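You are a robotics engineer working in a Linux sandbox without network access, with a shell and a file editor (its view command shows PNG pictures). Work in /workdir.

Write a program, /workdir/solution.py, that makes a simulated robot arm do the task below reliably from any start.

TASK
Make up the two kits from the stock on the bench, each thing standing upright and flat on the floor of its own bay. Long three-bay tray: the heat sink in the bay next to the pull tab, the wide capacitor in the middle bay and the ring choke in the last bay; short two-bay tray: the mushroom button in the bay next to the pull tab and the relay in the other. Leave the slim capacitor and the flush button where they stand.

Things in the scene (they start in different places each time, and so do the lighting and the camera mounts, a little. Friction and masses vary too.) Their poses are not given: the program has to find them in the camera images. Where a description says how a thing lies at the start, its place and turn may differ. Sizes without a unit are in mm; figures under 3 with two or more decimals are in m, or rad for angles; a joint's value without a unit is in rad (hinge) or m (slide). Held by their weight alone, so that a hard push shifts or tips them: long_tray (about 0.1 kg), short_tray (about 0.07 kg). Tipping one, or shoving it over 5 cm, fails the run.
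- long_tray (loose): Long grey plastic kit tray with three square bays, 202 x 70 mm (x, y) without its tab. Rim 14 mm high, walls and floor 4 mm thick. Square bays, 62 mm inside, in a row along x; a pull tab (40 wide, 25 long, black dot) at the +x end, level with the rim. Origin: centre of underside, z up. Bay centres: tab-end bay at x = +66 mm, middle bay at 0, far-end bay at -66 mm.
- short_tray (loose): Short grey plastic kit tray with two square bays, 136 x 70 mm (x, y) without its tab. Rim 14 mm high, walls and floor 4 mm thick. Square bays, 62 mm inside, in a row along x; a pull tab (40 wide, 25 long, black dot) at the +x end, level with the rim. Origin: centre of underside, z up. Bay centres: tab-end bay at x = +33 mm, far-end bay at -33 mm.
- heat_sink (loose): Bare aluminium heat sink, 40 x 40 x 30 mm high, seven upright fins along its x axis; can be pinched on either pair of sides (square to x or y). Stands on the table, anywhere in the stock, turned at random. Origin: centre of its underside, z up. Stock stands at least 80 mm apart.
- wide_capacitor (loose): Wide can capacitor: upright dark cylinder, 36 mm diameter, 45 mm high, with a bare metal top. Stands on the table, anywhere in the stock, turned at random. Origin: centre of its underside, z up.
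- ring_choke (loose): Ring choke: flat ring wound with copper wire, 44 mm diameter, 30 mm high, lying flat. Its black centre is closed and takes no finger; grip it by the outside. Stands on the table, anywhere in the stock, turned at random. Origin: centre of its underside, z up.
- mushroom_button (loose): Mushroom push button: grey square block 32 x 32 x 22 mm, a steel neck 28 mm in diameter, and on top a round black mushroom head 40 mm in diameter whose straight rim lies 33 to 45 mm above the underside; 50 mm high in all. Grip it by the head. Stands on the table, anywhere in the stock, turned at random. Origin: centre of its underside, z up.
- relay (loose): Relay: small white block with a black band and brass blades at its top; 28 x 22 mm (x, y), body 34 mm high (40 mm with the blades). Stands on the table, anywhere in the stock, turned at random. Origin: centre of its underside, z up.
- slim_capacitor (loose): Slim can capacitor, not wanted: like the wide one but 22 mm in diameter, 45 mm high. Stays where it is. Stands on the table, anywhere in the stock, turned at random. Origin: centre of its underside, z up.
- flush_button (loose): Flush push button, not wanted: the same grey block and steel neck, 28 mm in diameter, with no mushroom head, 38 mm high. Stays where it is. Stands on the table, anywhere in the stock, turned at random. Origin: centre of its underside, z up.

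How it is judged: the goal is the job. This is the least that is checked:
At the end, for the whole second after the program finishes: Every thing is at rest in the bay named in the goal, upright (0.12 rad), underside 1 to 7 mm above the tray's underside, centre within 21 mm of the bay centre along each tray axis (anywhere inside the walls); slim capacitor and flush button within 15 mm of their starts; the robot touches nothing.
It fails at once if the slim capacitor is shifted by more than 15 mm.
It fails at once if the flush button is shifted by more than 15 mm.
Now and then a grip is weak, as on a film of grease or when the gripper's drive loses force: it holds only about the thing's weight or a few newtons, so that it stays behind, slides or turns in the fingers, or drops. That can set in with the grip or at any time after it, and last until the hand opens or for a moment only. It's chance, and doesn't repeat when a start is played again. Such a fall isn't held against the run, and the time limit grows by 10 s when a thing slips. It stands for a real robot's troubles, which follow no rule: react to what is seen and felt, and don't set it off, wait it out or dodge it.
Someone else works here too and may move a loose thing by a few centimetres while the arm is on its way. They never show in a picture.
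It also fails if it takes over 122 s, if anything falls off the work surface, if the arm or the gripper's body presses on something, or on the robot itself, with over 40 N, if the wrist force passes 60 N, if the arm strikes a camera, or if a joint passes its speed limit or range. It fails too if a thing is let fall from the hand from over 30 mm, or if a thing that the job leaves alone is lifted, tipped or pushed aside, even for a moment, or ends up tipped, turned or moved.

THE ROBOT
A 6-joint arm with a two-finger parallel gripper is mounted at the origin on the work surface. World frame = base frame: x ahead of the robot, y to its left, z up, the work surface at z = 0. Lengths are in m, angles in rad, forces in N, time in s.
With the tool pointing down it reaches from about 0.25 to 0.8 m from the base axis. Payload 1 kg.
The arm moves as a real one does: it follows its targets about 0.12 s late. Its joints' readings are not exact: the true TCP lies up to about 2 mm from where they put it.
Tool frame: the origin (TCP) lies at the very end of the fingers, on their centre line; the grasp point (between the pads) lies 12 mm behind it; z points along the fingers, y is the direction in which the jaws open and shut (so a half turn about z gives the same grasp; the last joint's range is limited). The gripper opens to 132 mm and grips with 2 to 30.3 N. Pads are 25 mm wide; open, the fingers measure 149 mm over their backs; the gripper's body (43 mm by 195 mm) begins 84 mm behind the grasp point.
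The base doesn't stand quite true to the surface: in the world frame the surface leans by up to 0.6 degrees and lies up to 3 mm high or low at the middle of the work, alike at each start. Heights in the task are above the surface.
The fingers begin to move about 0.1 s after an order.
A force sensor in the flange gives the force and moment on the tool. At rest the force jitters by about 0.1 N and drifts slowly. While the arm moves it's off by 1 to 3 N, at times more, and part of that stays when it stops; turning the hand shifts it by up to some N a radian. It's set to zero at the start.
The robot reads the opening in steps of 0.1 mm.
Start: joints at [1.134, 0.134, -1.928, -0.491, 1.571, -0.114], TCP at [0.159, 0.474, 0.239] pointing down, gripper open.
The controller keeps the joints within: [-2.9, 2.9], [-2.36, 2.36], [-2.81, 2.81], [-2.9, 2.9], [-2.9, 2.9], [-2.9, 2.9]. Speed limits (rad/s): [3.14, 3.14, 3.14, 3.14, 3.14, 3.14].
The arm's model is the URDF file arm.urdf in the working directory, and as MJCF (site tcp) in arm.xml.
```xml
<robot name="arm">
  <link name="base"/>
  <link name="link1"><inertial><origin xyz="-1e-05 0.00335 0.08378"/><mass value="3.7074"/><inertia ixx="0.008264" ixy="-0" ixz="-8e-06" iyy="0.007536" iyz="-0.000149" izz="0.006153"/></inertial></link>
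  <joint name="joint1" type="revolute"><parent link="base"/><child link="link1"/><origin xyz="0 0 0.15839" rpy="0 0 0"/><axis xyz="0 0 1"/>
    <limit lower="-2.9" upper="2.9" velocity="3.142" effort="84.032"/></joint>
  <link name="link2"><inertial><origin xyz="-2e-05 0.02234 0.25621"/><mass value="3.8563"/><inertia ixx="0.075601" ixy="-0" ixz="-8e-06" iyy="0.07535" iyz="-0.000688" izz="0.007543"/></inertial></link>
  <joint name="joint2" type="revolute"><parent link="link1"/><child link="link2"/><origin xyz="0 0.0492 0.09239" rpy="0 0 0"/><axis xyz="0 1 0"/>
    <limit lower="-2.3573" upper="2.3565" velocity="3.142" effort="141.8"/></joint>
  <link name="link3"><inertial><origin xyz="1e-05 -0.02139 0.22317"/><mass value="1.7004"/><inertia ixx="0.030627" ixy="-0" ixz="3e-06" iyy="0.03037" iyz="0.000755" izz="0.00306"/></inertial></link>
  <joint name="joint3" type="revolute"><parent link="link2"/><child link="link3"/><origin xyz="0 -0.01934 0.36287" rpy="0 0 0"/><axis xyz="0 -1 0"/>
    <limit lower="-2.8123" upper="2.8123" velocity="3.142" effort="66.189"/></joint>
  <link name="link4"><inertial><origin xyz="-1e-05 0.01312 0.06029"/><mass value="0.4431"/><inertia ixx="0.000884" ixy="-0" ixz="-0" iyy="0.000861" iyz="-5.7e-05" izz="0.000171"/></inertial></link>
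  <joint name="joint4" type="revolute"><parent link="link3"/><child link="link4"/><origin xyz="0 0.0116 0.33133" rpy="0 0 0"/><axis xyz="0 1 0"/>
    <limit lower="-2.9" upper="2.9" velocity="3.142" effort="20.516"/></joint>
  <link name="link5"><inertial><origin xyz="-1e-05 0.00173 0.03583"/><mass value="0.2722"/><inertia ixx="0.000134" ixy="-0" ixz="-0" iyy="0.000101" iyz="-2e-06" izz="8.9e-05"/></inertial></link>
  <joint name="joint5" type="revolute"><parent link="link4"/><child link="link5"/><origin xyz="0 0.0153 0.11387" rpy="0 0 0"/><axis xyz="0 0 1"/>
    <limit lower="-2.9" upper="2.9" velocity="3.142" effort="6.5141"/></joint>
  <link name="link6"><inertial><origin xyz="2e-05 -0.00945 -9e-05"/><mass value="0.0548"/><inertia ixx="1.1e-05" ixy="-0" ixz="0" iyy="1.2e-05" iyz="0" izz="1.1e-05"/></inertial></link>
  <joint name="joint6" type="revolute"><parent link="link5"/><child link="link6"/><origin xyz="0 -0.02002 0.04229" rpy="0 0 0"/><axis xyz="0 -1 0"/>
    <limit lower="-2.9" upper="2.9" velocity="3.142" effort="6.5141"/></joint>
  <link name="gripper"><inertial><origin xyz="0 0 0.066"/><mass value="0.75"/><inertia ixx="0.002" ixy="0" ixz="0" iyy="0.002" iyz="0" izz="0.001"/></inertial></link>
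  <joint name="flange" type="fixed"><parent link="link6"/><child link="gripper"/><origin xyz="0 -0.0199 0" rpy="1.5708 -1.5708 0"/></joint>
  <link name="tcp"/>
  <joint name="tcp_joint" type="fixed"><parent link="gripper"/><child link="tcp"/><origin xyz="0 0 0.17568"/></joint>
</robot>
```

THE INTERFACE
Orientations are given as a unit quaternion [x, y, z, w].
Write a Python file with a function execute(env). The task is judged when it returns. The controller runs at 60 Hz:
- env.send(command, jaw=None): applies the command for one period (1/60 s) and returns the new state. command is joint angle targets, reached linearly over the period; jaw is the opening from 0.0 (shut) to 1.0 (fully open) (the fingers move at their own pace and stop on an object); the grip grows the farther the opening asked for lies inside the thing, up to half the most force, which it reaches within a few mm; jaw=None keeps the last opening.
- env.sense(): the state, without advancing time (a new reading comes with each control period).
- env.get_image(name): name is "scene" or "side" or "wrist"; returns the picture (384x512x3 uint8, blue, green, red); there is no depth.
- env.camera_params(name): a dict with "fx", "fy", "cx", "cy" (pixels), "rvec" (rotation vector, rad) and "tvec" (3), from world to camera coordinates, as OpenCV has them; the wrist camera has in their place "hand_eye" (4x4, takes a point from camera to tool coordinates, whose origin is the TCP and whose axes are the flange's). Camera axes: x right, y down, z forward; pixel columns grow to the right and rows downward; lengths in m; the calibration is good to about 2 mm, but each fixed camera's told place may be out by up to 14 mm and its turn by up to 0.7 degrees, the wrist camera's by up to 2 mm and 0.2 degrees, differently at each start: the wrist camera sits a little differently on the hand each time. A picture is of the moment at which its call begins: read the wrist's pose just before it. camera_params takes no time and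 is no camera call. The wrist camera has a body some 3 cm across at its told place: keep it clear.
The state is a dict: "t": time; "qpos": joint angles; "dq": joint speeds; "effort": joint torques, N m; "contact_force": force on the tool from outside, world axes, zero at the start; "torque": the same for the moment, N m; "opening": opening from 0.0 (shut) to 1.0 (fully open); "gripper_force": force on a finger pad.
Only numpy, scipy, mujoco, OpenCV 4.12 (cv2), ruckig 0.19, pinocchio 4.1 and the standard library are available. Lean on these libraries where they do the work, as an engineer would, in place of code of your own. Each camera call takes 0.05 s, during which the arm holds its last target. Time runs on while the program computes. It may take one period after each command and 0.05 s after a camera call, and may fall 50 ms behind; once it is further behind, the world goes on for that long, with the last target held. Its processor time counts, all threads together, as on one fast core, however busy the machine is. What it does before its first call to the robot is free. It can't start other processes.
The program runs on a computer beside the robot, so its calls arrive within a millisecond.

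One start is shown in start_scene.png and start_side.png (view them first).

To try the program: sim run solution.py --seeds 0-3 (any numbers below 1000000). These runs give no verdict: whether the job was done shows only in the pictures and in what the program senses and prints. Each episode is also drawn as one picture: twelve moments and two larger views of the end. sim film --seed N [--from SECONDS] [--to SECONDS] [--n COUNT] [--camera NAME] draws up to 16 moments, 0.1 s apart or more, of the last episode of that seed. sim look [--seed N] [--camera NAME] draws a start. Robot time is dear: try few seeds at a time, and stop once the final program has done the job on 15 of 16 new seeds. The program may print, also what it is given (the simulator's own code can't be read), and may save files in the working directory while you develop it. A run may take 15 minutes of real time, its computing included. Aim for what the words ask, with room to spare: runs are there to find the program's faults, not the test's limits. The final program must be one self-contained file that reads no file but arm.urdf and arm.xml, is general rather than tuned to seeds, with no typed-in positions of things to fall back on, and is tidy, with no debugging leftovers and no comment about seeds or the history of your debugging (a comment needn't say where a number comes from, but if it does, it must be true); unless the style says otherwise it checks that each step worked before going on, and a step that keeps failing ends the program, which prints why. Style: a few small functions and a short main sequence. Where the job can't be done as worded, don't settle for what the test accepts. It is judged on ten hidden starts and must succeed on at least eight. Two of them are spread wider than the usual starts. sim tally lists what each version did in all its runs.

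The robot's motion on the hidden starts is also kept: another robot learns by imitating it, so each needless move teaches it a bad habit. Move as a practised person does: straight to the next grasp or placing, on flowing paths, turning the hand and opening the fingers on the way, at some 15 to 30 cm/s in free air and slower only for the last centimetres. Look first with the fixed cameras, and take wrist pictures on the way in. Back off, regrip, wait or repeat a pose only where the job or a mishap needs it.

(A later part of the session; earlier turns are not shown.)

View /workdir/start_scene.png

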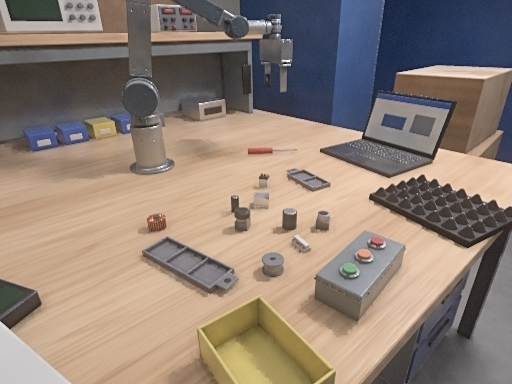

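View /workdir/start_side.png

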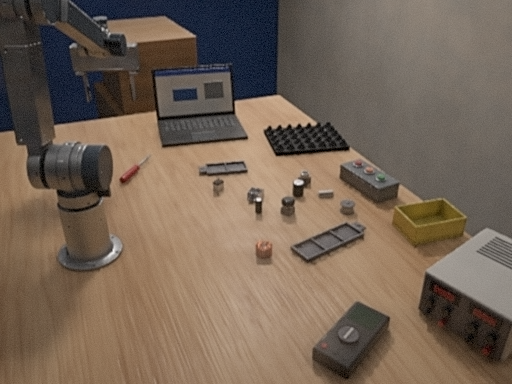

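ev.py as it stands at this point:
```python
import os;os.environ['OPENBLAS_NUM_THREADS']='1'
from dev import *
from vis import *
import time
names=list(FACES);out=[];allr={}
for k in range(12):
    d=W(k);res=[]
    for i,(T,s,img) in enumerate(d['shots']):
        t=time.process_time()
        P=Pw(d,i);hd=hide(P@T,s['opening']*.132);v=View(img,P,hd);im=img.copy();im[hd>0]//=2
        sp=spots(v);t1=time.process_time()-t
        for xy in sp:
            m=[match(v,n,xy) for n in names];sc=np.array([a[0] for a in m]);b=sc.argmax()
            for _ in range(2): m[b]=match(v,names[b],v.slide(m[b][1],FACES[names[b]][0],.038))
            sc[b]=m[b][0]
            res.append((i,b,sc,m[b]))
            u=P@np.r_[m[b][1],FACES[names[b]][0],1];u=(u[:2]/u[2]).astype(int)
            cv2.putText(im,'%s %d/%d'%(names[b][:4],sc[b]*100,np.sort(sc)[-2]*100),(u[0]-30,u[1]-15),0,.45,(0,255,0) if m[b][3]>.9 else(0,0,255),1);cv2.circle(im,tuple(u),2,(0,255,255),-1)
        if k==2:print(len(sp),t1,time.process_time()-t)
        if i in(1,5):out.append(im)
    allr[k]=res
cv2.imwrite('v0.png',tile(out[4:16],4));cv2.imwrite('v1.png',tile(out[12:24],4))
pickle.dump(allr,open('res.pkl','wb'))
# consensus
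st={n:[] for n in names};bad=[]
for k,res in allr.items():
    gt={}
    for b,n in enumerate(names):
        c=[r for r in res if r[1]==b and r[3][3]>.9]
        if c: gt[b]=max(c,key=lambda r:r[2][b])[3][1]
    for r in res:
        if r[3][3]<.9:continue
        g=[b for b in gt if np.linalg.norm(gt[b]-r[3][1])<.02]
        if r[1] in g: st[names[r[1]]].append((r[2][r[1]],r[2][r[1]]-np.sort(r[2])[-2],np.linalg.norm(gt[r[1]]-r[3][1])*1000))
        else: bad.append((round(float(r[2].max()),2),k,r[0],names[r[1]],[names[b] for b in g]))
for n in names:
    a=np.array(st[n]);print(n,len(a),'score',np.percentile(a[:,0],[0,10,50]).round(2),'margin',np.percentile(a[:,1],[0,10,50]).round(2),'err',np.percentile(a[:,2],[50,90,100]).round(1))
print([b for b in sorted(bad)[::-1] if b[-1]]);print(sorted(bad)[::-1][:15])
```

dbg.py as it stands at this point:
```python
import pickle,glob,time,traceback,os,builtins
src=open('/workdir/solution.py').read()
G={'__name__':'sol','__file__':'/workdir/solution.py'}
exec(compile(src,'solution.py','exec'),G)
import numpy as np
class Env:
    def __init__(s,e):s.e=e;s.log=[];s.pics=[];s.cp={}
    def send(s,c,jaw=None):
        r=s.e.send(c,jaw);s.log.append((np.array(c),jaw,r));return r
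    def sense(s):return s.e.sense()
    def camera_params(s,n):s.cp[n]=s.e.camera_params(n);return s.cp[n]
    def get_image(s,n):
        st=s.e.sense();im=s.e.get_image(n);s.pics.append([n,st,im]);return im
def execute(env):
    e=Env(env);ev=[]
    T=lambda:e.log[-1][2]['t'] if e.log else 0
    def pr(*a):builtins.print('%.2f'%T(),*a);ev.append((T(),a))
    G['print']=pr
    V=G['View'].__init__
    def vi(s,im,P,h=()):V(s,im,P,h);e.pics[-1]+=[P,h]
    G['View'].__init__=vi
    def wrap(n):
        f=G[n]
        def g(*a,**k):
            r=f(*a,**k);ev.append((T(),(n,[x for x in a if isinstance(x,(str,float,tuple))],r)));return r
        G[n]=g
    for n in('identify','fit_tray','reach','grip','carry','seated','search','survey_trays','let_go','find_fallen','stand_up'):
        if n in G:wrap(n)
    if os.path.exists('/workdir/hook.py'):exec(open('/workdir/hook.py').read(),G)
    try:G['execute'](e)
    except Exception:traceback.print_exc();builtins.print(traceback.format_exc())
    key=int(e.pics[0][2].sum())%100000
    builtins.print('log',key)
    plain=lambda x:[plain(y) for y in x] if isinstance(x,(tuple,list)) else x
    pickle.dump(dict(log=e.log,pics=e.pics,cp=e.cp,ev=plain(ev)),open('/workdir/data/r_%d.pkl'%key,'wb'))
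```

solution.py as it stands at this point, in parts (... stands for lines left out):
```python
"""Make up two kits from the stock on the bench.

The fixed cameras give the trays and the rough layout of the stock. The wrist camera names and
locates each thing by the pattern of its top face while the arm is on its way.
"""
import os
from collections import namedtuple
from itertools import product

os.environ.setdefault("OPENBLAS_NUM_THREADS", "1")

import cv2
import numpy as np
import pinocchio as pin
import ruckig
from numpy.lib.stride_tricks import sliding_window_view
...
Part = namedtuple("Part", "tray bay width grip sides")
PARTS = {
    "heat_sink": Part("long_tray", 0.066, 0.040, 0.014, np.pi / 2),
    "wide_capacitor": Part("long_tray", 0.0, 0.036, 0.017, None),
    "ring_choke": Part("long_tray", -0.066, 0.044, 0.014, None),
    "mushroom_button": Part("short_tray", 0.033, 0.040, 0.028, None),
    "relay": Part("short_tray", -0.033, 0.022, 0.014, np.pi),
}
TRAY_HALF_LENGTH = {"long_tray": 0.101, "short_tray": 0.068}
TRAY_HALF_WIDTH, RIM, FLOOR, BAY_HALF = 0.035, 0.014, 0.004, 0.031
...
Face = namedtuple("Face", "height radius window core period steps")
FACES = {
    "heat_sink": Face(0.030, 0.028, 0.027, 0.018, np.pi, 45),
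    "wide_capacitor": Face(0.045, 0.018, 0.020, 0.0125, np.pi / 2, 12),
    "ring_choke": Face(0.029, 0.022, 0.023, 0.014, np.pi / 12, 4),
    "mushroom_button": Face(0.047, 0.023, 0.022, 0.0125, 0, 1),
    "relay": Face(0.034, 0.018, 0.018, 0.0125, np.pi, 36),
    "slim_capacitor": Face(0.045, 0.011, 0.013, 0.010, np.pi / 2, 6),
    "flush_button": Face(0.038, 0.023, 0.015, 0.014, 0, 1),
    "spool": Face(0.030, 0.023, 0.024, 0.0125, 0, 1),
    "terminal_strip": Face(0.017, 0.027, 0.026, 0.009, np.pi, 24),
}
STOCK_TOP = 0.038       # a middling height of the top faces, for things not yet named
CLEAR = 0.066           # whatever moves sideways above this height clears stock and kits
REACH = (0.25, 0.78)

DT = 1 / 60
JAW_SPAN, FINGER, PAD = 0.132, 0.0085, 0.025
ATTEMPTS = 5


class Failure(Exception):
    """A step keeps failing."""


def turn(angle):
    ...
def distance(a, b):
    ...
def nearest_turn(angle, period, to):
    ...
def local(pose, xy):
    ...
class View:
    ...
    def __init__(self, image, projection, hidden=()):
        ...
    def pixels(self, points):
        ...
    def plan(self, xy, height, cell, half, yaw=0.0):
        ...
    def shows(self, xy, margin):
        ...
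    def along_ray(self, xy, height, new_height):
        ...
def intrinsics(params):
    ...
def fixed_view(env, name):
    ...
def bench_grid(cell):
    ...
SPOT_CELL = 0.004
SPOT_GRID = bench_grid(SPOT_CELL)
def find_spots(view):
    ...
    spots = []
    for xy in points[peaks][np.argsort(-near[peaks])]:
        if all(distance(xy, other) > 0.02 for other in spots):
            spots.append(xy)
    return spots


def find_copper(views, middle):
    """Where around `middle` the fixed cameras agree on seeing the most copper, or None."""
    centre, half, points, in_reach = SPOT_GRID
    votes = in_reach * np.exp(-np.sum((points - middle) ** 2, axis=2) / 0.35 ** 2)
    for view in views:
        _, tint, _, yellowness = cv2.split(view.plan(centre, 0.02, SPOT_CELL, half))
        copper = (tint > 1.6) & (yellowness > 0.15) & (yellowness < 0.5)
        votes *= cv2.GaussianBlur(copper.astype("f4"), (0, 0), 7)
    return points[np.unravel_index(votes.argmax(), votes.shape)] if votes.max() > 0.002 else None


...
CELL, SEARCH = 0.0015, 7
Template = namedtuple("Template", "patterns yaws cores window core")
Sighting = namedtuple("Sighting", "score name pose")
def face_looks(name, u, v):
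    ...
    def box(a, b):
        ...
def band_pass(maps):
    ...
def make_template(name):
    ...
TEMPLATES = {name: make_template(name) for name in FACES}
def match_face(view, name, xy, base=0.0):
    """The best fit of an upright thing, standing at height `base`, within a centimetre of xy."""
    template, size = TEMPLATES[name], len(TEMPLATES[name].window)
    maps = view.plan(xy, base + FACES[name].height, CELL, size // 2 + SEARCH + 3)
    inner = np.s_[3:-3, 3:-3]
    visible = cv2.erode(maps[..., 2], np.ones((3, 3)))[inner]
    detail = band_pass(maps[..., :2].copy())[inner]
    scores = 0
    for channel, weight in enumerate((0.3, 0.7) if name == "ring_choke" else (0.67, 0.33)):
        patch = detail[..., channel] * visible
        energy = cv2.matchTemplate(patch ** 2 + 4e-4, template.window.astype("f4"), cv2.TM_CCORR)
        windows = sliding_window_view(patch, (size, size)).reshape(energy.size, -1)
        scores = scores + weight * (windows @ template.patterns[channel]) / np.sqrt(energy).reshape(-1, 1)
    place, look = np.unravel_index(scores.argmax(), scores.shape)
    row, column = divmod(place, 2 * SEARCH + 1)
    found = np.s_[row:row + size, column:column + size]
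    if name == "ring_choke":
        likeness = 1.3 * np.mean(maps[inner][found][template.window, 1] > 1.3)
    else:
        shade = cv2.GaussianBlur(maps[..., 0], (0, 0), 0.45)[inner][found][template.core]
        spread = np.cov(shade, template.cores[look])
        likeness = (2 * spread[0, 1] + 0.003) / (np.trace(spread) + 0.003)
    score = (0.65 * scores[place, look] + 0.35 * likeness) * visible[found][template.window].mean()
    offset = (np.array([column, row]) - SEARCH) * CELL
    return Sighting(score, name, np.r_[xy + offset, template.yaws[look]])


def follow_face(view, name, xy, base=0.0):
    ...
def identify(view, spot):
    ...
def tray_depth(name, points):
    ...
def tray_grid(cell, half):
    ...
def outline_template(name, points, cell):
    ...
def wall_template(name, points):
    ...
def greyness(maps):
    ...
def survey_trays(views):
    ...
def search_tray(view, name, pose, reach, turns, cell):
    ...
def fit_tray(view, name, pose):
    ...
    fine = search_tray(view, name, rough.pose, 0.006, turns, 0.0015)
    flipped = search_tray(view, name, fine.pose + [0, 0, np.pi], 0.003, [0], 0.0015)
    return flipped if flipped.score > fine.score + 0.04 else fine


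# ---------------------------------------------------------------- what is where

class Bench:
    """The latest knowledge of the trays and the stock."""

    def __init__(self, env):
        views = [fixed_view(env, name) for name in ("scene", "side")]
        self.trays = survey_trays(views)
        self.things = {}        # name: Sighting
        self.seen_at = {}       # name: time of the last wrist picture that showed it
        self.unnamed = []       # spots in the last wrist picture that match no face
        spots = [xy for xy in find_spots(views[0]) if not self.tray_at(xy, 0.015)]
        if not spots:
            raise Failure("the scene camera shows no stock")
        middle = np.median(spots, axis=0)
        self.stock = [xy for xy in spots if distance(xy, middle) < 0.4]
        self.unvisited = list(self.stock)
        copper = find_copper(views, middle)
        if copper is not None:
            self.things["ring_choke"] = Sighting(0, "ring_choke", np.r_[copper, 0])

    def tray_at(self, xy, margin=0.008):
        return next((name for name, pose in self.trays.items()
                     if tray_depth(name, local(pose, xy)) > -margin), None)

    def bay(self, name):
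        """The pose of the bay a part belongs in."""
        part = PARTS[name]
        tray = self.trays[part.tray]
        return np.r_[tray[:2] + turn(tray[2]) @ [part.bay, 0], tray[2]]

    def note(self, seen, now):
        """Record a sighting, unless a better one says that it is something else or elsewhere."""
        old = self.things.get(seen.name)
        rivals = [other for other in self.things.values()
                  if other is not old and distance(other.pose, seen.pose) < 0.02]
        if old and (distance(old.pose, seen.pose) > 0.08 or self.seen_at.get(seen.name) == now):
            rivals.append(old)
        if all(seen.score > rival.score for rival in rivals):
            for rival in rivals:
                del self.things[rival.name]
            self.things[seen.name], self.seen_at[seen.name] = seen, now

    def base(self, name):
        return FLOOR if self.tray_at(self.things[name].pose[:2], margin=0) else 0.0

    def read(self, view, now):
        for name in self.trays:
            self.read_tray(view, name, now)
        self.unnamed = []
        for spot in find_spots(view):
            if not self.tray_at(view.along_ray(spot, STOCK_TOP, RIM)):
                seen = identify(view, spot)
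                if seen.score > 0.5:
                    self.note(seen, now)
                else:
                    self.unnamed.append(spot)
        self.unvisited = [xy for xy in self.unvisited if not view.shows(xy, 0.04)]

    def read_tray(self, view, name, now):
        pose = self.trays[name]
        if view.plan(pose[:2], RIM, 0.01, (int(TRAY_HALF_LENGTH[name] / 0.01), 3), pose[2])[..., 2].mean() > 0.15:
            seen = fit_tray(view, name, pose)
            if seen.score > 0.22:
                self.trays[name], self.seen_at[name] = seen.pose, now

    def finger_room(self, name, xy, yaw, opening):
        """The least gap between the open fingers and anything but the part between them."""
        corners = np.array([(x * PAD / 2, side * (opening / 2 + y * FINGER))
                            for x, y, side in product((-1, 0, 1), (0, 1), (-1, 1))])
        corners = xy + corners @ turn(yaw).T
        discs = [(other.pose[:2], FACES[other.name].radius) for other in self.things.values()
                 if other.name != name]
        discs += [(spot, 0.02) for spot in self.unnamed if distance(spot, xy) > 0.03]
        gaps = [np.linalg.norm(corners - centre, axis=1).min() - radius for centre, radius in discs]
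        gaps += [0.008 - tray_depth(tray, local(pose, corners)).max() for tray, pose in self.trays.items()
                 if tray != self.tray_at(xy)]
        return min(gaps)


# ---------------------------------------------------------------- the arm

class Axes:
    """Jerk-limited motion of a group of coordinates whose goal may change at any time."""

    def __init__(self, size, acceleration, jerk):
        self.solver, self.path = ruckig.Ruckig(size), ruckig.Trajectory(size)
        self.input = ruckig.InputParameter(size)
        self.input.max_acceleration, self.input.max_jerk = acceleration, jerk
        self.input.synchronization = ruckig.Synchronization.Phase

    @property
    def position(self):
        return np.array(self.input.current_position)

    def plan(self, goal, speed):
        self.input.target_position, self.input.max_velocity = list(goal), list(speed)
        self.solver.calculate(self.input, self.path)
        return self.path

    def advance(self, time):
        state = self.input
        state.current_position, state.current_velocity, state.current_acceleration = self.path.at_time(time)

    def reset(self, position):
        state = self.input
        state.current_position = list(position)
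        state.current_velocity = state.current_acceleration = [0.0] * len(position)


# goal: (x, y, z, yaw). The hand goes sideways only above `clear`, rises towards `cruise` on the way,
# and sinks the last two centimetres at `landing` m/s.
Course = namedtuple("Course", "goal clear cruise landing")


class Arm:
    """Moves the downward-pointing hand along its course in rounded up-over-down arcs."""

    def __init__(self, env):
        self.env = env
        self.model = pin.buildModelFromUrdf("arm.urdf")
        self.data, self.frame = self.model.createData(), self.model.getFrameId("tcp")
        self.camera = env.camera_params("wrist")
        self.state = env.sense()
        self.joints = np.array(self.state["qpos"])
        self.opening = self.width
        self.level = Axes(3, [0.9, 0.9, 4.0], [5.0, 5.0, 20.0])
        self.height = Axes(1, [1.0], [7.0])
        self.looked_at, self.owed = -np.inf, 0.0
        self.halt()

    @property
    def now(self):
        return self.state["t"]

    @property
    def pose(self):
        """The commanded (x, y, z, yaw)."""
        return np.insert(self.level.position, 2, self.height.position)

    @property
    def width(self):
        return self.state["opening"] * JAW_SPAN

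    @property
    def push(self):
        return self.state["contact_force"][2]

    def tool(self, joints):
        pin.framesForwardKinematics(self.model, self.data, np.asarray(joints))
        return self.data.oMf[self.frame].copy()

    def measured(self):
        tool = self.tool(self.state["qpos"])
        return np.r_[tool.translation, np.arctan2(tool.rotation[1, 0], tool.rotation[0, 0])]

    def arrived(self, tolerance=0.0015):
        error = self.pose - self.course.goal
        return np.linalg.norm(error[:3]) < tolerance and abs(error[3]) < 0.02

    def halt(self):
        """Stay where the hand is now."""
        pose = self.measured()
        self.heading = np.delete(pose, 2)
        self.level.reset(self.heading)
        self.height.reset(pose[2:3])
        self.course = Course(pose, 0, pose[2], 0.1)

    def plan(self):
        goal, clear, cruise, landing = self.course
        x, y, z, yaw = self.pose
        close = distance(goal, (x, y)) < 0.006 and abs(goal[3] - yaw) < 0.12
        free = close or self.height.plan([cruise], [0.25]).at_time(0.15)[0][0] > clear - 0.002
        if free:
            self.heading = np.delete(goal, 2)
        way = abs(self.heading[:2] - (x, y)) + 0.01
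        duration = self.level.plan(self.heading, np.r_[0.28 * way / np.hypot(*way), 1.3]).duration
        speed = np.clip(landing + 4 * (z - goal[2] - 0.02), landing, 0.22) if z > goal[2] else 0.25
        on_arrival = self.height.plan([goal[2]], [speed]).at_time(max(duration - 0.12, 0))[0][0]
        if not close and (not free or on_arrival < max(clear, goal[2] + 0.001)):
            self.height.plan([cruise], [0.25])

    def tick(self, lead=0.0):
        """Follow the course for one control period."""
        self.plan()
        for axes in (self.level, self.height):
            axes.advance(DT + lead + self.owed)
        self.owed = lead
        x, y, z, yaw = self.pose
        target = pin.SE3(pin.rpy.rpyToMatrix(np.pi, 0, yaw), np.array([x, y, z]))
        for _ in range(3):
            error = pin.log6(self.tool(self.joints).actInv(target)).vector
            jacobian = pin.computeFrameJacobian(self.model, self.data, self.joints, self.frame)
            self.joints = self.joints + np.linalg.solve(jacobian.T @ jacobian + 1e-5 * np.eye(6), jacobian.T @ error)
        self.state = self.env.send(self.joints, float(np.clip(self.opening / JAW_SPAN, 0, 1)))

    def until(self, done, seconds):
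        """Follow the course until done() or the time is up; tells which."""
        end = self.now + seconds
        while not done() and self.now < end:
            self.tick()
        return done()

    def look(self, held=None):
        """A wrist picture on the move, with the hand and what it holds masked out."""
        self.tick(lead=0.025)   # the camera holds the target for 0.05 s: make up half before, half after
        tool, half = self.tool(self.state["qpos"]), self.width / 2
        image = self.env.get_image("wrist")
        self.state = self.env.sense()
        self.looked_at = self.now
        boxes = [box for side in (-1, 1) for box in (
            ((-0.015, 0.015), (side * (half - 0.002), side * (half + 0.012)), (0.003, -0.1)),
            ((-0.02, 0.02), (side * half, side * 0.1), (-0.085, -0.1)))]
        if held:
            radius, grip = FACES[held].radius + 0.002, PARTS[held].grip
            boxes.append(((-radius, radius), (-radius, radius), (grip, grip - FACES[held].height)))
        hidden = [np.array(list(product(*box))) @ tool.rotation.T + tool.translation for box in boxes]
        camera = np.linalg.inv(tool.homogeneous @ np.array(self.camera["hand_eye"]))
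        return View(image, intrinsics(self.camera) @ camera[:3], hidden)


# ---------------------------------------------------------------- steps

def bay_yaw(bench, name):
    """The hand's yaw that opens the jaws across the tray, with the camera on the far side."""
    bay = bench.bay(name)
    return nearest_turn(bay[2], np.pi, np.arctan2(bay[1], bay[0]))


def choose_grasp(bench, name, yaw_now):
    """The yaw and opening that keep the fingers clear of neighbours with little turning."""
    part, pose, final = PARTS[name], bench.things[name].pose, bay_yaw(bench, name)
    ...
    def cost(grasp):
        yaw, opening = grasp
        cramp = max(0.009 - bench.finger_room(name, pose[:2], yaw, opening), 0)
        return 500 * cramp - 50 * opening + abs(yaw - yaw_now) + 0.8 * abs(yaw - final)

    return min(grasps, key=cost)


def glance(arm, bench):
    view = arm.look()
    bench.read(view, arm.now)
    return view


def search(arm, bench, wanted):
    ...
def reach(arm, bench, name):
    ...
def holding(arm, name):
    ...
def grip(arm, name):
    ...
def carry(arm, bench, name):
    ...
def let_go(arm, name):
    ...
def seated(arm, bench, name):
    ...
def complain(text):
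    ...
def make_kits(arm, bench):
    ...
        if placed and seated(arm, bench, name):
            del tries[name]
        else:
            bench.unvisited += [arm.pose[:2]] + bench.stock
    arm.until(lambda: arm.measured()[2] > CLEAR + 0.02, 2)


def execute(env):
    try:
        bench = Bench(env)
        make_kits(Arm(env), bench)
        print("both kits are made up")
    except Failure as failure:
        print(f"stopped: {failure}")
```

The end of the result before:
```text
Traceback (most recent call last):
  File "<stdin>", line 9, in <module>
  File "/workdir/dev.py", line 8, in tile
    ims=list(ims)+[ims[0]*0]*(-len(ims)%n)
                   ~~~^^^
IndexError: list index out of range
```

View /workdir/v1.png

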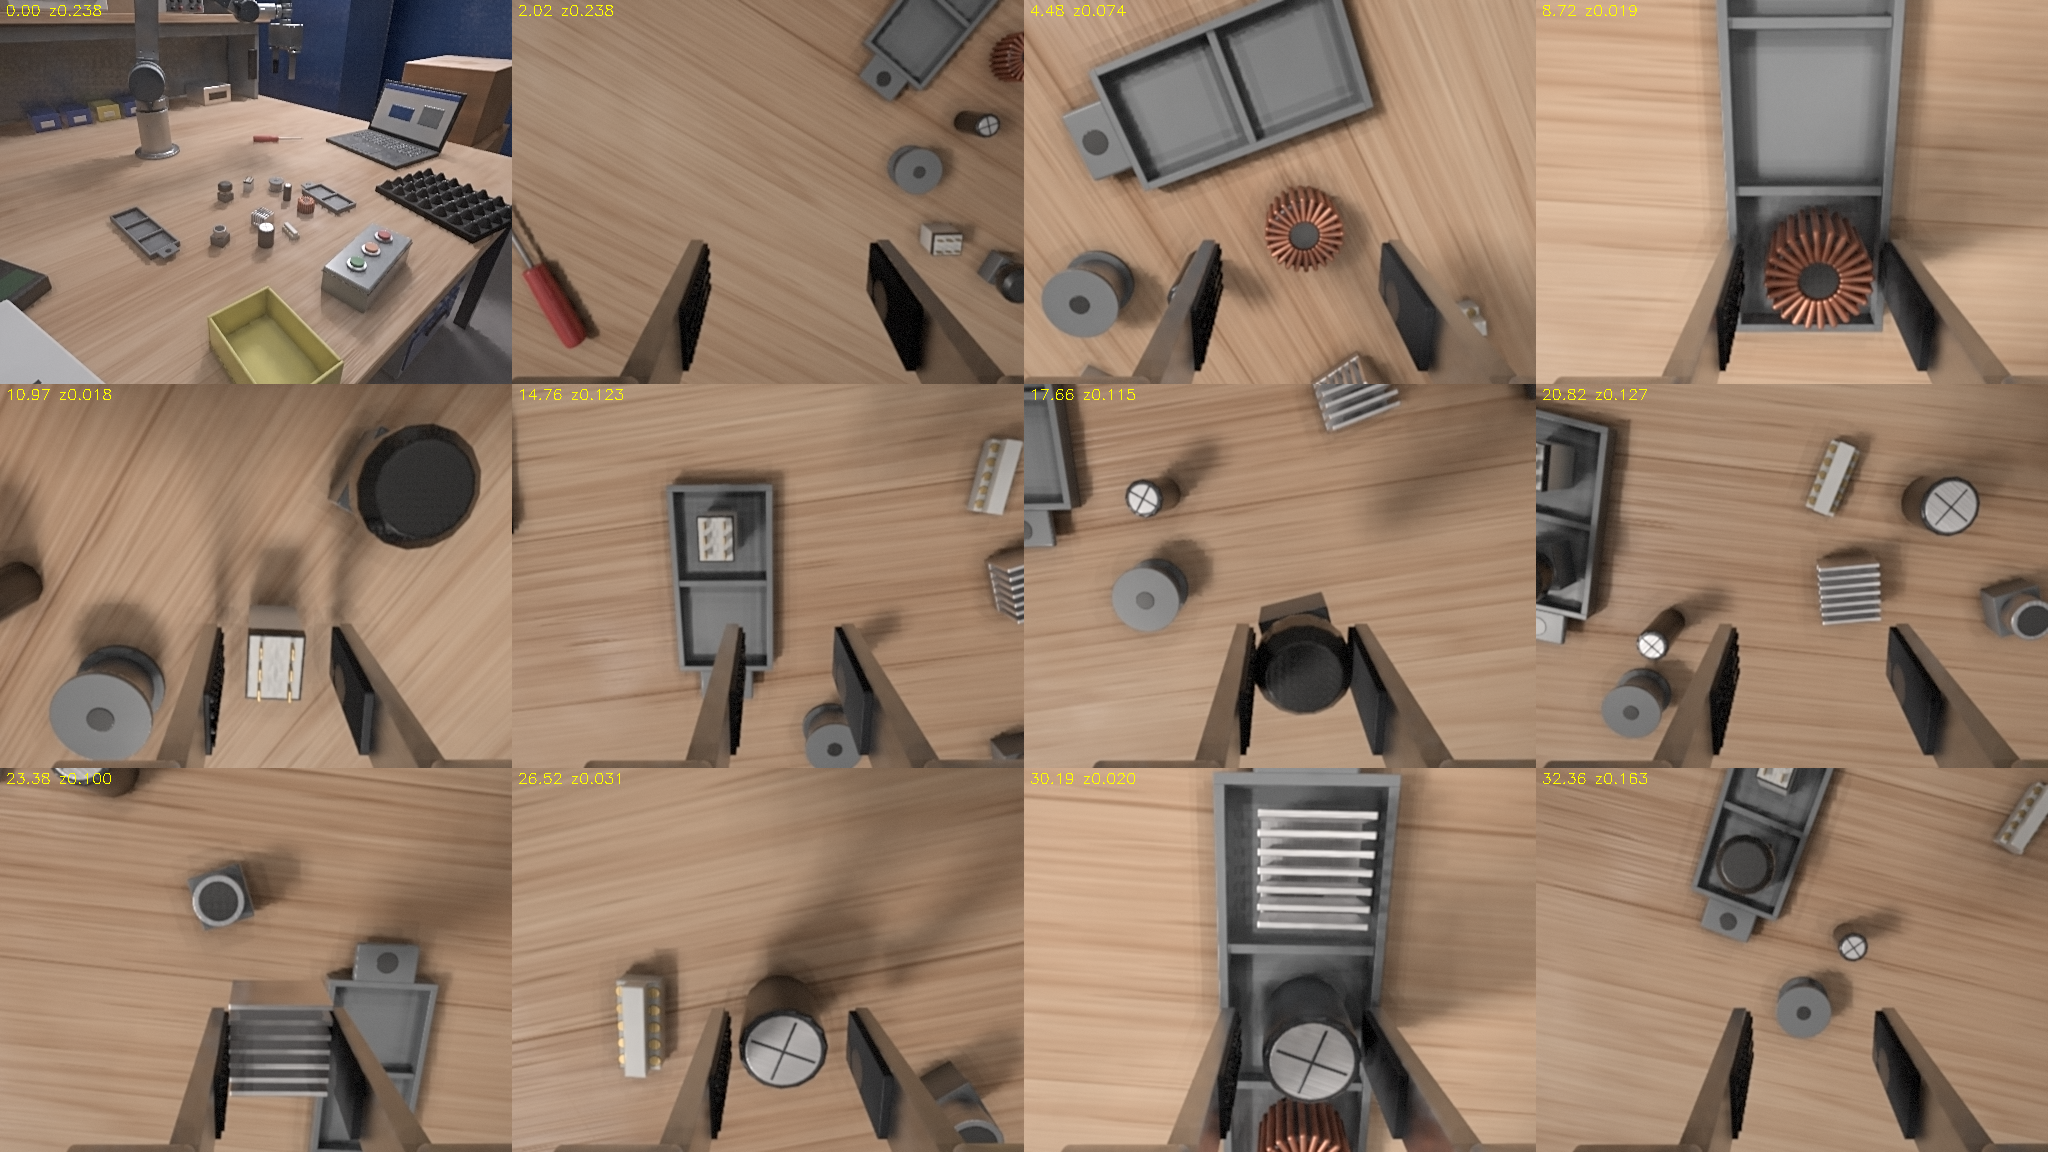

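```bash
cd /workdir; python3 - <<'E'
s=open('solution.py').read()
s=s.replace("import os\n","import os\nimport time\n",1)
s=s.replace('''    scores = 0
    for channel, weight in enumerate((0.3, 0.7) if name == "ring_choke" else (0.67, 0.33)):
''','''    scores = 0
    weights = (0.3, 0.7) if name == "ring_choke" else (1,) if base else (0.67, 0.33)   # trays are grey too
    for channel, weight in enumerate(weights):
''')
s=s.replace("likeness = 1.3 * np.mean(maps[inner][found][template.window, 1] > 1.3)","likeness = 1.3 * np.mean(is_copper(maps[inner][found])[template.window])")
s=s.replace('''        _, tint, _, yellowness = cv2.split(view.plan(centre, 0.02, SPOT_CELL, half))
        copper = (tint > 1.6) & (yellowness > 0.15) & (yellowness < 0.5)
''','''        copper = is_copper(view.plan(centre, 0.02, SPOT_CELL, half))
''').replace("def find_copper(",'''def is_copper(maps):
    return (maps[..., 1] > 1.45) & (maps[..., 3] > 0.15) & (maps[..., 3] < 0.5)


def find_copper(''')
s=s[:s.index('class Bench:')]+'''class Bench:
    """The latest knowledge of the trays and the stock."""

    def __init__(self, env):
        views = [fixed_view(env, name) for name in ("scene", "side")]
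        self.trays = survey_trays(views)
        self.things = {}        # name: Sighting
        self.seen_at = {}       # name: time of the last wrist picture that showed it
        self.unnamed = []       # spots in the last wrist picture that match no face
        self.released = {}      # name: when it left the hand, until it is seen again
        self.seated = set()     # parts seen standing in their bays
        spots = [xy for xy in find_spots(views[0]) if not self.tray_at(xy, 0.015)]
        if not spots:
            raise Failure("the scene camera shows no stock")
        self.middle = np.median(spots, axis=0)
        self.unvisited = [xy for xy in spots if distance(xy, self.middle) < 0.4]
        copper = find_copper(views, self.middle)
        if copper is not None:
            self.things["ring_choke"] = Sighting(0, "ring_choke", np.r_[copper, 0])

    def tray_at(self, xy, margin=0.0):
        return next((name for name, pose in self.trays.items()
                     if tray_depth(name, local(pose, xy)) > -margin), None)

    def bay(self, name):
        """The pose of the bay a part belongs in."""
        part = PARTS[name]
        tray = self.trays[part.tray]
        return np.r_[tray[:2] + turn(tray[2]) @ [part.bay, 0], tray[2]]

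    def note(self, seen, now):
        """Record a sighting, unless a better one says that it is something else or elsewhere."""
        old = self.things.get(seen.name)
        rivals = [other for other in self.things.values()
                  if other is not old and distance(other.pose, seen.pose) < 0.02]
        if old and (distance(old.pose, seen.pose) > 0.08 or self.seen_at.get(seen.name) == now):
            rivals.append(old)
        if all(seen.score > rival.score for rival in rivals):
            for rival in rivals:
                del self.things[rival.name]
            self.things[seen.name], self.seen_at[seen.name] = seen, now
            self.released.pop(seen.name, None)

    def read_stock(self, view, now):
        unnamed = []
        for spot in find_spots(view):
            if distance(spot, self.middle) < 0.45 and not self.tray_at(view.along_ray(spot, STOCK_TOP, RIM), 0.008):
                yield
                seen = identify(view, spot)
                if seen.score > 0.5 and seen.name not in self.seated:
                    self.note(seen, now)
                else:
                    unnamed.append(spot)
        self.unnamed = unnamed
        self.unvisited = [xy for xy in self.unvisited if not view.shows(xy, 0.04)]

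    def read_tray(self, view, name, now):
        pose = self.trays[name]
        if view.plan(pose[:2], RIM, TRAY_HALF_LENGTH[name] / 9, (9, 3), pose[2])[..., 2].mean() > 0.25:
            yield
            seen = fit_tray(view, name, pose)
            if seen.score > 0.25:
                self.trays[name], self.seen_at[name] = seen.pose, now

    def read_bays(self, view, now):
        """Look in the free bays for the parts that may be standing in one."""
        loose = [name for name, seen in self.things.items() if self.tray_at(seen.pose[:2])]
        for name, owner in product([*self.released, *loose], PARTS):
            bay = self.bay(owner)
            if not self.seated & {name, owner} and view.shows(bay[:2], 0.02):
                yield
                seen = follow_face(view, name, bay[:2], FLOOR)
                inside = abs(local(bay, seen.pose[:2])).max() < BAY_HALF - PARTS[name].width / 2 + 0.003
                print('bay',name,owner,round(seen.score,2),(local(bay, seen.pose[:2])*1000).round())
                if seen.score > 0.55:
                    self.note(seen, now)
                    if name == owner and inside:
                        self.seated.add(name)
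                        self.things.pop(name, None)

    def read(self, view, now):
        """Take in a wrist picture, yielding between the pieces of work."""
        for name in self.trays:
            yield from self.read_tray(view, name, now)
        yield from self.read_bays(view, now)
        yield from self.read_stock(view, now)

'''+s[s.index('    def finger_room'):s.index('class Axes:')]+'''class Axes:
    """Jerk-limited motion of a group of coordinates whose goal may change at any time."""

    def __init__(self, acceleration, jerk):
        size = len(jerk)
        self.solver, self.path = ruckig.Ruckig(size), ruckig.Trajectory(size)
        self.input = ruckig.InputParameter(size)
        self.input.max_acceleration, self.input.max_jerk = acceleration, jerk

    @property
    def position(self):
        return np.array(self.input.current_position)

    def plan(self, goal, speed, end_speed=0.0):
        wish = self.input
        wish.target_position, wish.max_velocity = list(goal), list(speed)
        wish.target_velocity = [end_speed] * len(goal)
        for synchronization in (ruckig.Synchronization.Phase, ruckig.Synchronization.No):
            wish.synchronization = synchronization
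            with suppress(ruckig.RuckigError):      # it can't synchronise vanishingly small moves
                self.solver.calculate(wish, self.path)
                return self.path
        raise Failure("no path could be planned")

    def advance(self, seconds):
        now = self.input
        now.current_position, now.current_velocity, now.current_acceleration = (
            np.round(self.path.at_time(seconds), 10).tolist())

    def reset(self, position):
        self.input.current_position = list(position)
        self.input.current_velocity = self.input.current_acceleration = [0.0] * len(position)


# goal: (x, y, z, yaw). The hand goes sideways only above `clear`, rises towards `cruise` on the way,
# and sinks the last `creep` of the way slowly. Below `clear` it halts at an upward push of `limit`.
Course = namedtuple("Course", "goal clear cruise creep limit", defaults=(0.0, np.inf))


class Arm:
    """Moves the downward-pointing hand along its course in rounded up-over-down arcs."""

    def __init__(self, env):
        self.env = env
        self.model = pin.buildModelFromUrdf("arm.urdf")
        self.data, self.frame = self.model.createData(), self.model.getFrameId("tcp")
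        self.camera = env.camera_params("wrist")
        self.state = env.sense()
        self.joints = np.array(self.state["qpos"])
        self.opening = self.width
        self.level = Axes([0.9, 0.9, 4.0], [6.0, 6.0, 24.0])
        self.height = Axes([0.9], [7.0])
        self.pushes = deque([0.0], maxlen=24)
        self.touched = False
        self.looked_at, self.owed = -np.inf, 0.0
        self.halt()

    @property
    def now(self):
        return self.state["t"]

    @property
    def pose(self):
        """The commanded (x, y, z, yaw)."""
        return np.insert(self.level.position, 2, self.height.position)

    @property
    def width(self):
        return self.state["opening"] * JAW_SPAN

    def tool(self, joints):
        pin.framesForwardKinematics(self.model, self.data, np.asarray(joints))
        return self.data.oMf[self.frame].copy()

    def measured(self):
        tool = self.tool(self.state["qpos"])
        return np.r_[tool.translation, np.arctan2(tool.rotation[1, 0], tool.rotation[0, 0])]

    def arrived(self, tolerance=0.0015):
        error = self.pose - self.course.goal
        return np.linalg.norm(error[:3]) < tolerance and abs(error[3]) < 0.03

    def halt(self):
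        """Stay where the hand is now."""
        pose = self.measured()
        self.heading = np.delete(pose, 2)
        self.level.reset(self.heading)
        self.height.reset(pose[2:3])
        self.course = Course(pose, 0, pose[2])

    def plan_height(self):
        goal, creep = self.course.goal[2], self.course.creep
        if creep and self.pose[2] > goal + creep + 0.001:
            return self.height.plan([goal + creep], [0.18], -CREEP_SPEED)
        return self.height.plan([goal], [0.22 if goal > self.pose[2] else CREEP_SPEED if creep else 0.18])

    def plan(self):
        goal, clear, cruise = self.course[:3]
        x, y, z, yaw = self.pose
        close = distance(goal, (x, y)) < 0.007 and abs(goal[3] - yaw) < 0.15
        free = close or z > clear or self.height.plan([cruise], [0.22]).at_time(0.17)[0][0] > clear
        if free:
            self.heading = np.delete(goal, 2)
        way = abs(self.heading[:2] - (x, y)) + 0.01
        duration = self.level.plan(self.heading, np.r_[0.27 * way / np.hypot(*way), 1.3]).duration
        on_arrival = self.plan_height().at_time(max(duration - 0.15, 0))[0][0]
        if not close and (not free or on_arrival < max(clear, goal[2] + 0.001)):
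            self.height.plan([cruise if not free or duration > 0.45 else max(z, clear + 0.002)], [0.22])

    def tick(self, lead=0.0):
        """Follow the course for one control period."""
        self.plan()
        for axes in (self.level, self.height):
            axes.advance(DT + lead + self.owed)
        self.owed = lead
        x, y, z, yaw = self.pose
        target = pin.SE3(pin.rpy.rpyToMatrix(np.pi, 0, yaw), np.array([x, y, z]))
        for _ in range(3):
            error = pin.log6(self.tool(self.joints).actInv(target)).vector
            jacobian = pin.computeFrameJacobian(self.model, self.data, self.joints, self.frame)
            self.joints = self.joints + np.linalg.solve(jacobian.T @ jacobian + 1e-5 * np.eye(6), jacobian.T @ error)
        self.state = self.env.send(self.joints, float(np.clip(self.opening / JAW_SPAN, 0, 1)))
        self.pushes.append(self.state["contact_force"][2])
        sinking = z < self.course.clear and distance(self.course.goal, (x, y)) < 0.007
        if sinking and self.pushes[-1] > np.median(self.pushes) + self.course.limit:
            self.touched = True
            self.halt()

    def until(self, done, seconds):
        """Follow the course until done() or the time is up; tells which."""
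        end = self.now + seconds
        while not done() and self.now < end:
            self.tick()
        return done()

    def work(self, pieces):
        """Run through a generator's work, keeping the arm moving in between."""
        deadline = time.process_time() + 0.025
        for _ in pieces:
            if time.process_time() > deadline:
                self.tick()
                deadline = time.process_time() + 0.006

'''+s[s.index('    def look(self, held'):s.index('def glance(')]+'''def glance(arm, bench, held=None):
    view = arm.look(held)
    arm.work(bench.read(view, arm.now))


def search(arm, bench):
    """Go towards the stock that the wrist camera has not seen yet and take a picture."""
    place = min(bench.unvisited, key=lambda xy: distance(xy, arm.pose) + 2 * distance(xy, bench.middle))
    arm.course = Course(np.r_[place, 0.15, np.arctan2(place[1], place[0])], CLEAR, 0.15)
    arm.until(lambda: arm.now > arm.looked_at + 0.35 and arm.measured()[2] > CLEAR - 0.02, 1)
    glance(arm, bench)
    if arm.arrived():
        bench.unvisited = [xy for xy in bench.unvisited if xy is not place]


def reach(arm, bench, name):
    """Bring the open fingers down round a part, watching it all the way."""
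    part, yaw = PARTS[name], bay_yaw(bench, name)
    cruise = max(arm.pose[2], 0.125)
    arm.touched = False
    while name in bench.things and not arm.touched:
        xy = bench.things[name].pose[:2]
        yaw, opening = choose_grasp(bench, name, yaw)
        if arm.pose[2] > CLEAR - 0.01:
            arm.opening = opening
        in_sight = arm.now - bench.seen_at.get(name, -np.inf) < 0.8
        height = part.grip + FLOOR * bool(bench.tray_at(xy)) if in_sight else CLEAR + 0.015
        arm.course = Course(np.r_[xy, height, yaw], CLEAR, cruise, limit=6)
        due = arm.looked_at + (0.28 if distance(xy, arm.pose) < 0.14 else 0.42)
        arm.until(lambda: arm.now > due and arm.measured()[2] > CLEAR - 0.02 or arm.arrived()
                  or arm.now > due and distance(xy, arm.pose) < 0.007, 1)
        arrived = arm.arrived() and not arm.touched
        glance(arm, bench)
        if arrived and name in bench.things:
            if bench.seen_at.get(name) != arm.looked_at:
                del bench.things[name]
            elif in_sight and distance(bench.things[name].pose, arm.pose) < 0.005:
                return True
    return complain(f"the fingers met something on the way down to the {name}" if arm.touched
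                    else f"the {name} is not where it seemed to be")


def grip(arm, name):
    arm.opening = PARTS[name].width - 0.012
    arm.until(lambda: arm.state["gripper_force"] > 10, 0.6)
    return (abs(arm.width - PARTS[name].width) < 0.003
            or complain(f"the jaws closed to {arm.width * 1000:.0f} mm on the {name}"))


def carry(arm, bench, name):
    """Take the held part to its bay and set it down by touch."""
    part, origin = PARTS[name], bench.things.pop(name).pose[:2]
    floor, clear = FLOOR + part.grip, CLEAR + part.grip
    hand = arm.measured()
    seen = match_face(arm.look(), name, origin, hand[2] - part.grip)
    in_hand = np.clip(local(np.delete(hand, 2), seen.pose[:2] if seen.score > 0.4 else origin), -0.005, 0.005)
    arm.touched, end = False, arm.now + 9
    while arm.now < end:
        yaw = bay_yaw(bench, name)
        xy = bench.bay(name)[:2] - turn(yaw) @ in_hand
        in_sight = arm.now - bench.seen_at.get(part.tray, -np.inf) < 1.5
        height = floor - 0.005 if in_sight else clear + 0.01
        arm.course = Course(np.r_[xy, height, yaw], clear, clear + 0.015, 0.009 * in_sight, 3)
        if arm.now > arm.looked_at + 0.35 and arm.pose[2] > floor + 0.025:
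            glance(arm, bench, held=name)
        else:
            arm.tick()
        if arm.width < part.width - 0.005:
            return complain(f"the {name} slipped out of the fingers")
        if arm.touched or in_sight and arm.arrived(0.0005):
            print('touch',name,arm.touched,round((arm.pose[2]-floor)*1000,1),arm.pose[:2].round(2),(in_hand*1000).round(1),round(seen.score,2))
            return True
    return complain(f"the {part.tray} did not come into sight")


def let_go(arm, bench, name):
    """Open the fingers and start to rise."""
    arm.halt()
    arm.opening = PARTS[name].width + 0.018
    arm.until(lambda: arm.width > PARTS[name].width + 0.002, 0.6)
    arm.course = Course(np.r_[arm.pose[:2], 0.11, arm.pose[3]], 0, 0.11)
    bench.released[name] = arm.now


def complain(text):
    print(text)
    return False


def make_kits(arm, bench):
    tries = dict.fromkeys(PARTS, 0)
    while len(bench.seated) < len(PARTS):
        known = [name for name in PARTS if name in bench.things]
        missing = set(PARTS) - bench.seated - set(bench.released)
        if known:
            name = min(known, key=lambda name: distance(bench.things[name].pose, arm.pose))
            tries[name] += 1
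            if tries[name] > ATTEMPTS:
                raise Failure(f"the {name} could not be put in its bay")
            if reach(arm, bench, name):
                grip(arm, name) and carry(arm, bench, name)
                let_go(arm, bench, name)
        elif missing and bench.unvisited:
            search(arm, bench)
        elif bench.released and arm.now < max(bench.released.values()) + 1.5:
            arm.until(lambda: arm.measured()[2] > CLEAR and arm.now > arm.looked_at + 0.2, 1)
            glance(arm, bench)
        else:
            raise Failure(f"can't find the {', '.join(set(PARTS) - bench.seated)}")
    arm.until(arm.arrived, 1)


'''+s[s.index('def execute'):]
s=s.replace("from collections import namedtuple\n","from collections import deque, namedtuple\nfrom contextlib import suppress\n").replace("DT = 1 / 60\n","DT = 1 / 60\nCREEP_SPEED = 0.025\n")
open('solution.py','w').write(s)
E
sed -i 's/traceback.print_exc();//' dbg.py; sim run dbg.py --seeds 1-4
```

```text
seed 1: ran (32.07 s, 0.47 s of it while the program computed)
  peaks (forces smoothed over 0.04 s; joint_speed as a share of its limit): {'wrist_N': 9.07, 'joint_speed': 0.26}
  printed:
    6.95 touch ring_choke True 2.5 [ 0.55 -0.32] [0.9 1.5] 0.48
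    7.60 bay ring_choke wide_capacitor 0.02 [-7.  9.]
    7.60 bay ring_choke ring_choke 0.67 [ 3. -1.]
    12.45 touch mushroom_button False -4.5 [0.47 0.34] [ 0.8 -1.1] 0.25
    12.98 bay mushroom_button mushroom_button 0.33 [-0. -3.]
    12.98 bay mushroom_button relay 0.32 [ 5. -8.]
    13.48 bay mushroom_button mushroom_button 0.45 [-0. -1.]
    13.48 bay mushroom_button relay 0.48 [4. 4.]
    17.85 touch heat_sink True 3.8 [ 0.68 -0.3 ] [-2.5 -1.2] 0.38
    18.48 bay mushroom_button heat_sink 0.15 [22. -7.]
    18.48 bay heat_sink heat_sink 0.67 [-2. -6.]
    21.60 bay mushroom_button wide_capacitor 0.33 [ 7. 11.]
    22.72 touch wide_capacitor True 4.1 [ 0.62 -0.32] [-0.3  1.8] 0.3
    23.35 bay mushroom_button wide_capacitor 0.39 [-2. -1.]
    23.35 bay wide_capacitor wide_capacitor 0.58 [-2. -1.]
    27.47 bay mushroom_button relay 0.35 [-6. -1.]
    28.83 touch relay True -1.6 [0.53 0.34] [1.3 1.6] 0.08
    29.53 bay mushroom_button mushroom_button 0.23 [-4. -4.]
    29.53 bay mushroom_button relay 0.19 [-9. -8.]
    29.53 bay relay mushroom_button 0.54 [-12.   0.]
    29.53 bay relay relay 0.24 [8. 9.]
    29.82 bay mushroom_button mushroom_button 0.29 [-2. -3.]
    29.82 bay mushroom_button relay 0.26 [-6. -8.]
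    29.82 bay relay mushroom_button 0.41 [ 5. -4.]
    29.82 bay relay relay 0.51 [  1. -14.]
    30.10 bay mushroom_button mushroom_button 0.28 [-2. -3.]
    30.10 bay mushroom_button relay 0.26 [-6. -8.]
    30.10 bay relay mushroom_button 0.38 [ 6. -2.]
    30.10 bay relay relay 0.52 [  1. -14.]
    30.37 bay mushroom_button mushroom_button 0.28 [-2. -3.]
    30.37 bay mushroom_button relay 0.25 [-6. -8.]
    30.37 bay relay mushroom_button 0.41 [ 5. -4.]
    30.37 bay relay relay 0.51 [  1. -14.]
    30.63 bay mushroom_button mushroom_button 0.28 [-2. -3.]
    30.63 bay mushroom_button relay 0.25 [-6. -8.]
    30.63 bay relay mushroom_button 0.41 [ 5. -4.]
    30.63 bay relay relay 0.51 [  1. -14.]
    30.63 stopped: can't find the mushroom_button, relay
    log 87415
seed 2: ran (31.85 s, 0.45 s of it while the program computed)
  peaks (forces smoothed over 0.04 s; joint_speed as a share of its limit): {'wrist_N': 15.54, 'joint_speed': 0.54}; upsets: ['heat_sink was moved 19 mm at 3.0 s']
  printed:
    7.78 touch ring_choke True -1.9 [0.43 0.39] [ 0.1 -1.4] 0.53
    8.45 bay ring_choke wide_capacitor 0.02 [ 8. -5.]
    8.45 bay ring_choke ring_choke 0.64 [1. 2.]
    13.62 touch mushroom_button True 3.7 [ 0.35 -0.34] [ 0.1 -1.2] 0.21
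    14.12 bay mushroom_button mushroom_button 0.42 [1. 2.]
    14.12 bay mushroom_button relay 0.35 [-7. -8.]
    14.62 bay mushroom_button mushroom_button 0.35 [ 2. -2.]
    14.62 bay mushroom_button relay 0.4 [-2. -2.]
    18.22 bay mushroom_button heat_sink 0.27 [  5. -13.]
    19.50 touch heat_sink True -1.7 [0.56 0.37] [-2.   0.4] 0.38
    20.17 bay mushroom_button heat_sink 0.24 [17. -4.]
    20.17 bay heat_sink heat_sink 0.52 [-1. -8.]
    22.22 the relay is not where it seemed to be
    26.63 bay mushroom_button heat_sink 0.09 [-11.  -5.]
    26.63 bay mushroom_button wide_capacitor 0.33 [13. -9.]
    26.63 bay heat_sink heat_sink 0.75 [-4.  6.]
    27.85 touch wide_capacitor True -0.8 [0.49 0.38] [-0.9  1.6] 0.34
    28.50 bay mushroom_button wide_capacitor 0.28 [ 2. -4.]
    28.50 bay wide_capacitor wide_capacitor 0.57 [ 2. -3.]
    30.43 the relay is not where it seemed to be
    30.43 stopped: can't find the relay, mushroom_button
    log 135
seed 3: ran (35.93 s, 0.44 s of it while the program computed)
  peaks (forces smoothed over 0.04 s; joint_speed as a share of its limit): {'wrist_N': 15.76, 'joint_speed': 0.57}; upsets: ['heat_sink was moved 25 mm at 2.8 s']
  printed:
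    6.20 touch ring_choke True 0.4 [0.45 0.17] [ 1.6 -0.4] 0.5
    6.87 bay ring_choke wide_capacitor 0.02 [11. -1.]
    6.87 bay ring_choke ring_choke 0.6 [0. 0.]
    11.72 touch mushroom_button True 0.6 [ 0.41 -0.19] [ 0.  -0.1] 0.18
    12.23 bay mushroom_button mushroom_button 0.47 [-2.  2.]
    12.23 bay mushroom_button relay 0.37 [-9. -9.]
    12.73 bay mushroom_button relay 0.38 [ -2. -11.]
    13.08 bay mushroom_button mushroom_button 0.33 [-2.  3.]
    13.08 bay mushroom_button relay 0.39 [ -5. -11.]
    15.40 bay mushroom_button relay 0.3 [-11.   3.]
    15.82 bay mushroom_button mushroom_button 0.32 [-0.  2.]
    15.82 bay mushroom_button relay 0.28 [-9.  5.]
    17.15 touch relay True 0.8 [ 0.47 -0.19] [ 0.  -0.3] 0.16
    18.08 bay mushroom_button relay 0.22 [-5.  3.]
    18.08 bay relay relay 0.65 [2. 0.]
    20.82 bay mushroom_button heat_sink 0.34 [ 8. -6.]
    20.82 bay mushroom_button wide_capacitor 0.32 [ 5. -7.]
    21.25 bay mushroom_button heat_sink 0.51 [9. 7.]
    22.03 touch wide_capacitor True -1.4 [0.52 0.18] [0.2 1.5] 0.27
    22.68 bay mushroom_button heat_sink 0.56 [8. 8.]
    22.68 bay mushroom_button wide_capacitor 0.45 [ 4. -2.]
    22.68 bay wide_capacitor heat_sink 0.32 [10.  9.]
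    22.68 bay wide_capacitor wide_capacitor 0.66 [ 3. -2.]
    23.18 bay mushroom_button heat_sink 0.3 [-8. -8.]
    25.15 the heat_sink slipped out of the fingers
    26.22 bay mushroom_button heat_sink 0.09 [13. 10.]
    26.92 bay mushroom_button heat_sink 0.44 [7. 5.]
    26.93 the mushroom_button is not where it seemed to be
    32.65 touch heat_sink True 6.9 [0.58 0.19] [-0.8  0.4] 0.31
    33.27 bay heat_sink heat_sink 0.65 [-11.  -8.]
    34.50 stopped: can't find the mushroom_button
    log 13321
seed 4: ran (27.14 s, 0.44 s of it while the program computed)
  peaks (forces smoothed over 0.04 s; joint_speed as a share of its limit): {'wrist_N': 15.03, 'joint_speed': 0.35}
  printed:
    7.10 touch ring_choke True 1.5 [0.36 0.19] [ 1.3 -0.6] 0.45
    7.75 bay ring_choke wide_capacitor 0.11 [ 26. -21.]
    7.75 bay ring_choke ring_choke 0.58 [0. 0.]
    12.03 touch relay True 3.5 [ 0.62 -0.28] [ 1.4 -0.4] 0.18
    13.10 bay relay mushroom_button 0.4 [ 8. 13.]
    13.10 bay relay relay 0.69 [-3.  1.]
    16.52 touch mushroom_button True 3.0 [ 0.55 -0.26] [-0.4  0.5] 0.27
    17.03 bay mushroom_button mushroom_button 0.5 [1. 2.]
    17.60 bay mushroom_button mushroom_button 0.62 [ 2. -1.]
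    21.32 touch heat_sink True -0.8 [0.48 0.22] [2.4 0.4] 0.45
    21.98 bay heat_sink heat_sink 0.63 [-0.  5.]
    25.00 touch wide_capacitor True 6.7 [0.42 0.2 ] [-1.7 -1.2] 0.38
    25.72 bay wide_capacitor wide_capacitor 0.66 [-1. -3.]
    25.78 both kits are made up
    log 6414
seed 1 drawn, picture: /workdir/pics/film_34_1.png
seed 2 drawn, picture: /workdir/pics/film_34_2.png
seed 3 drawn, picture: /workdir/pics/film_34_3.png
seed 4 drawn, picture: /workdir/pics/film_34_4.png
4 run
```

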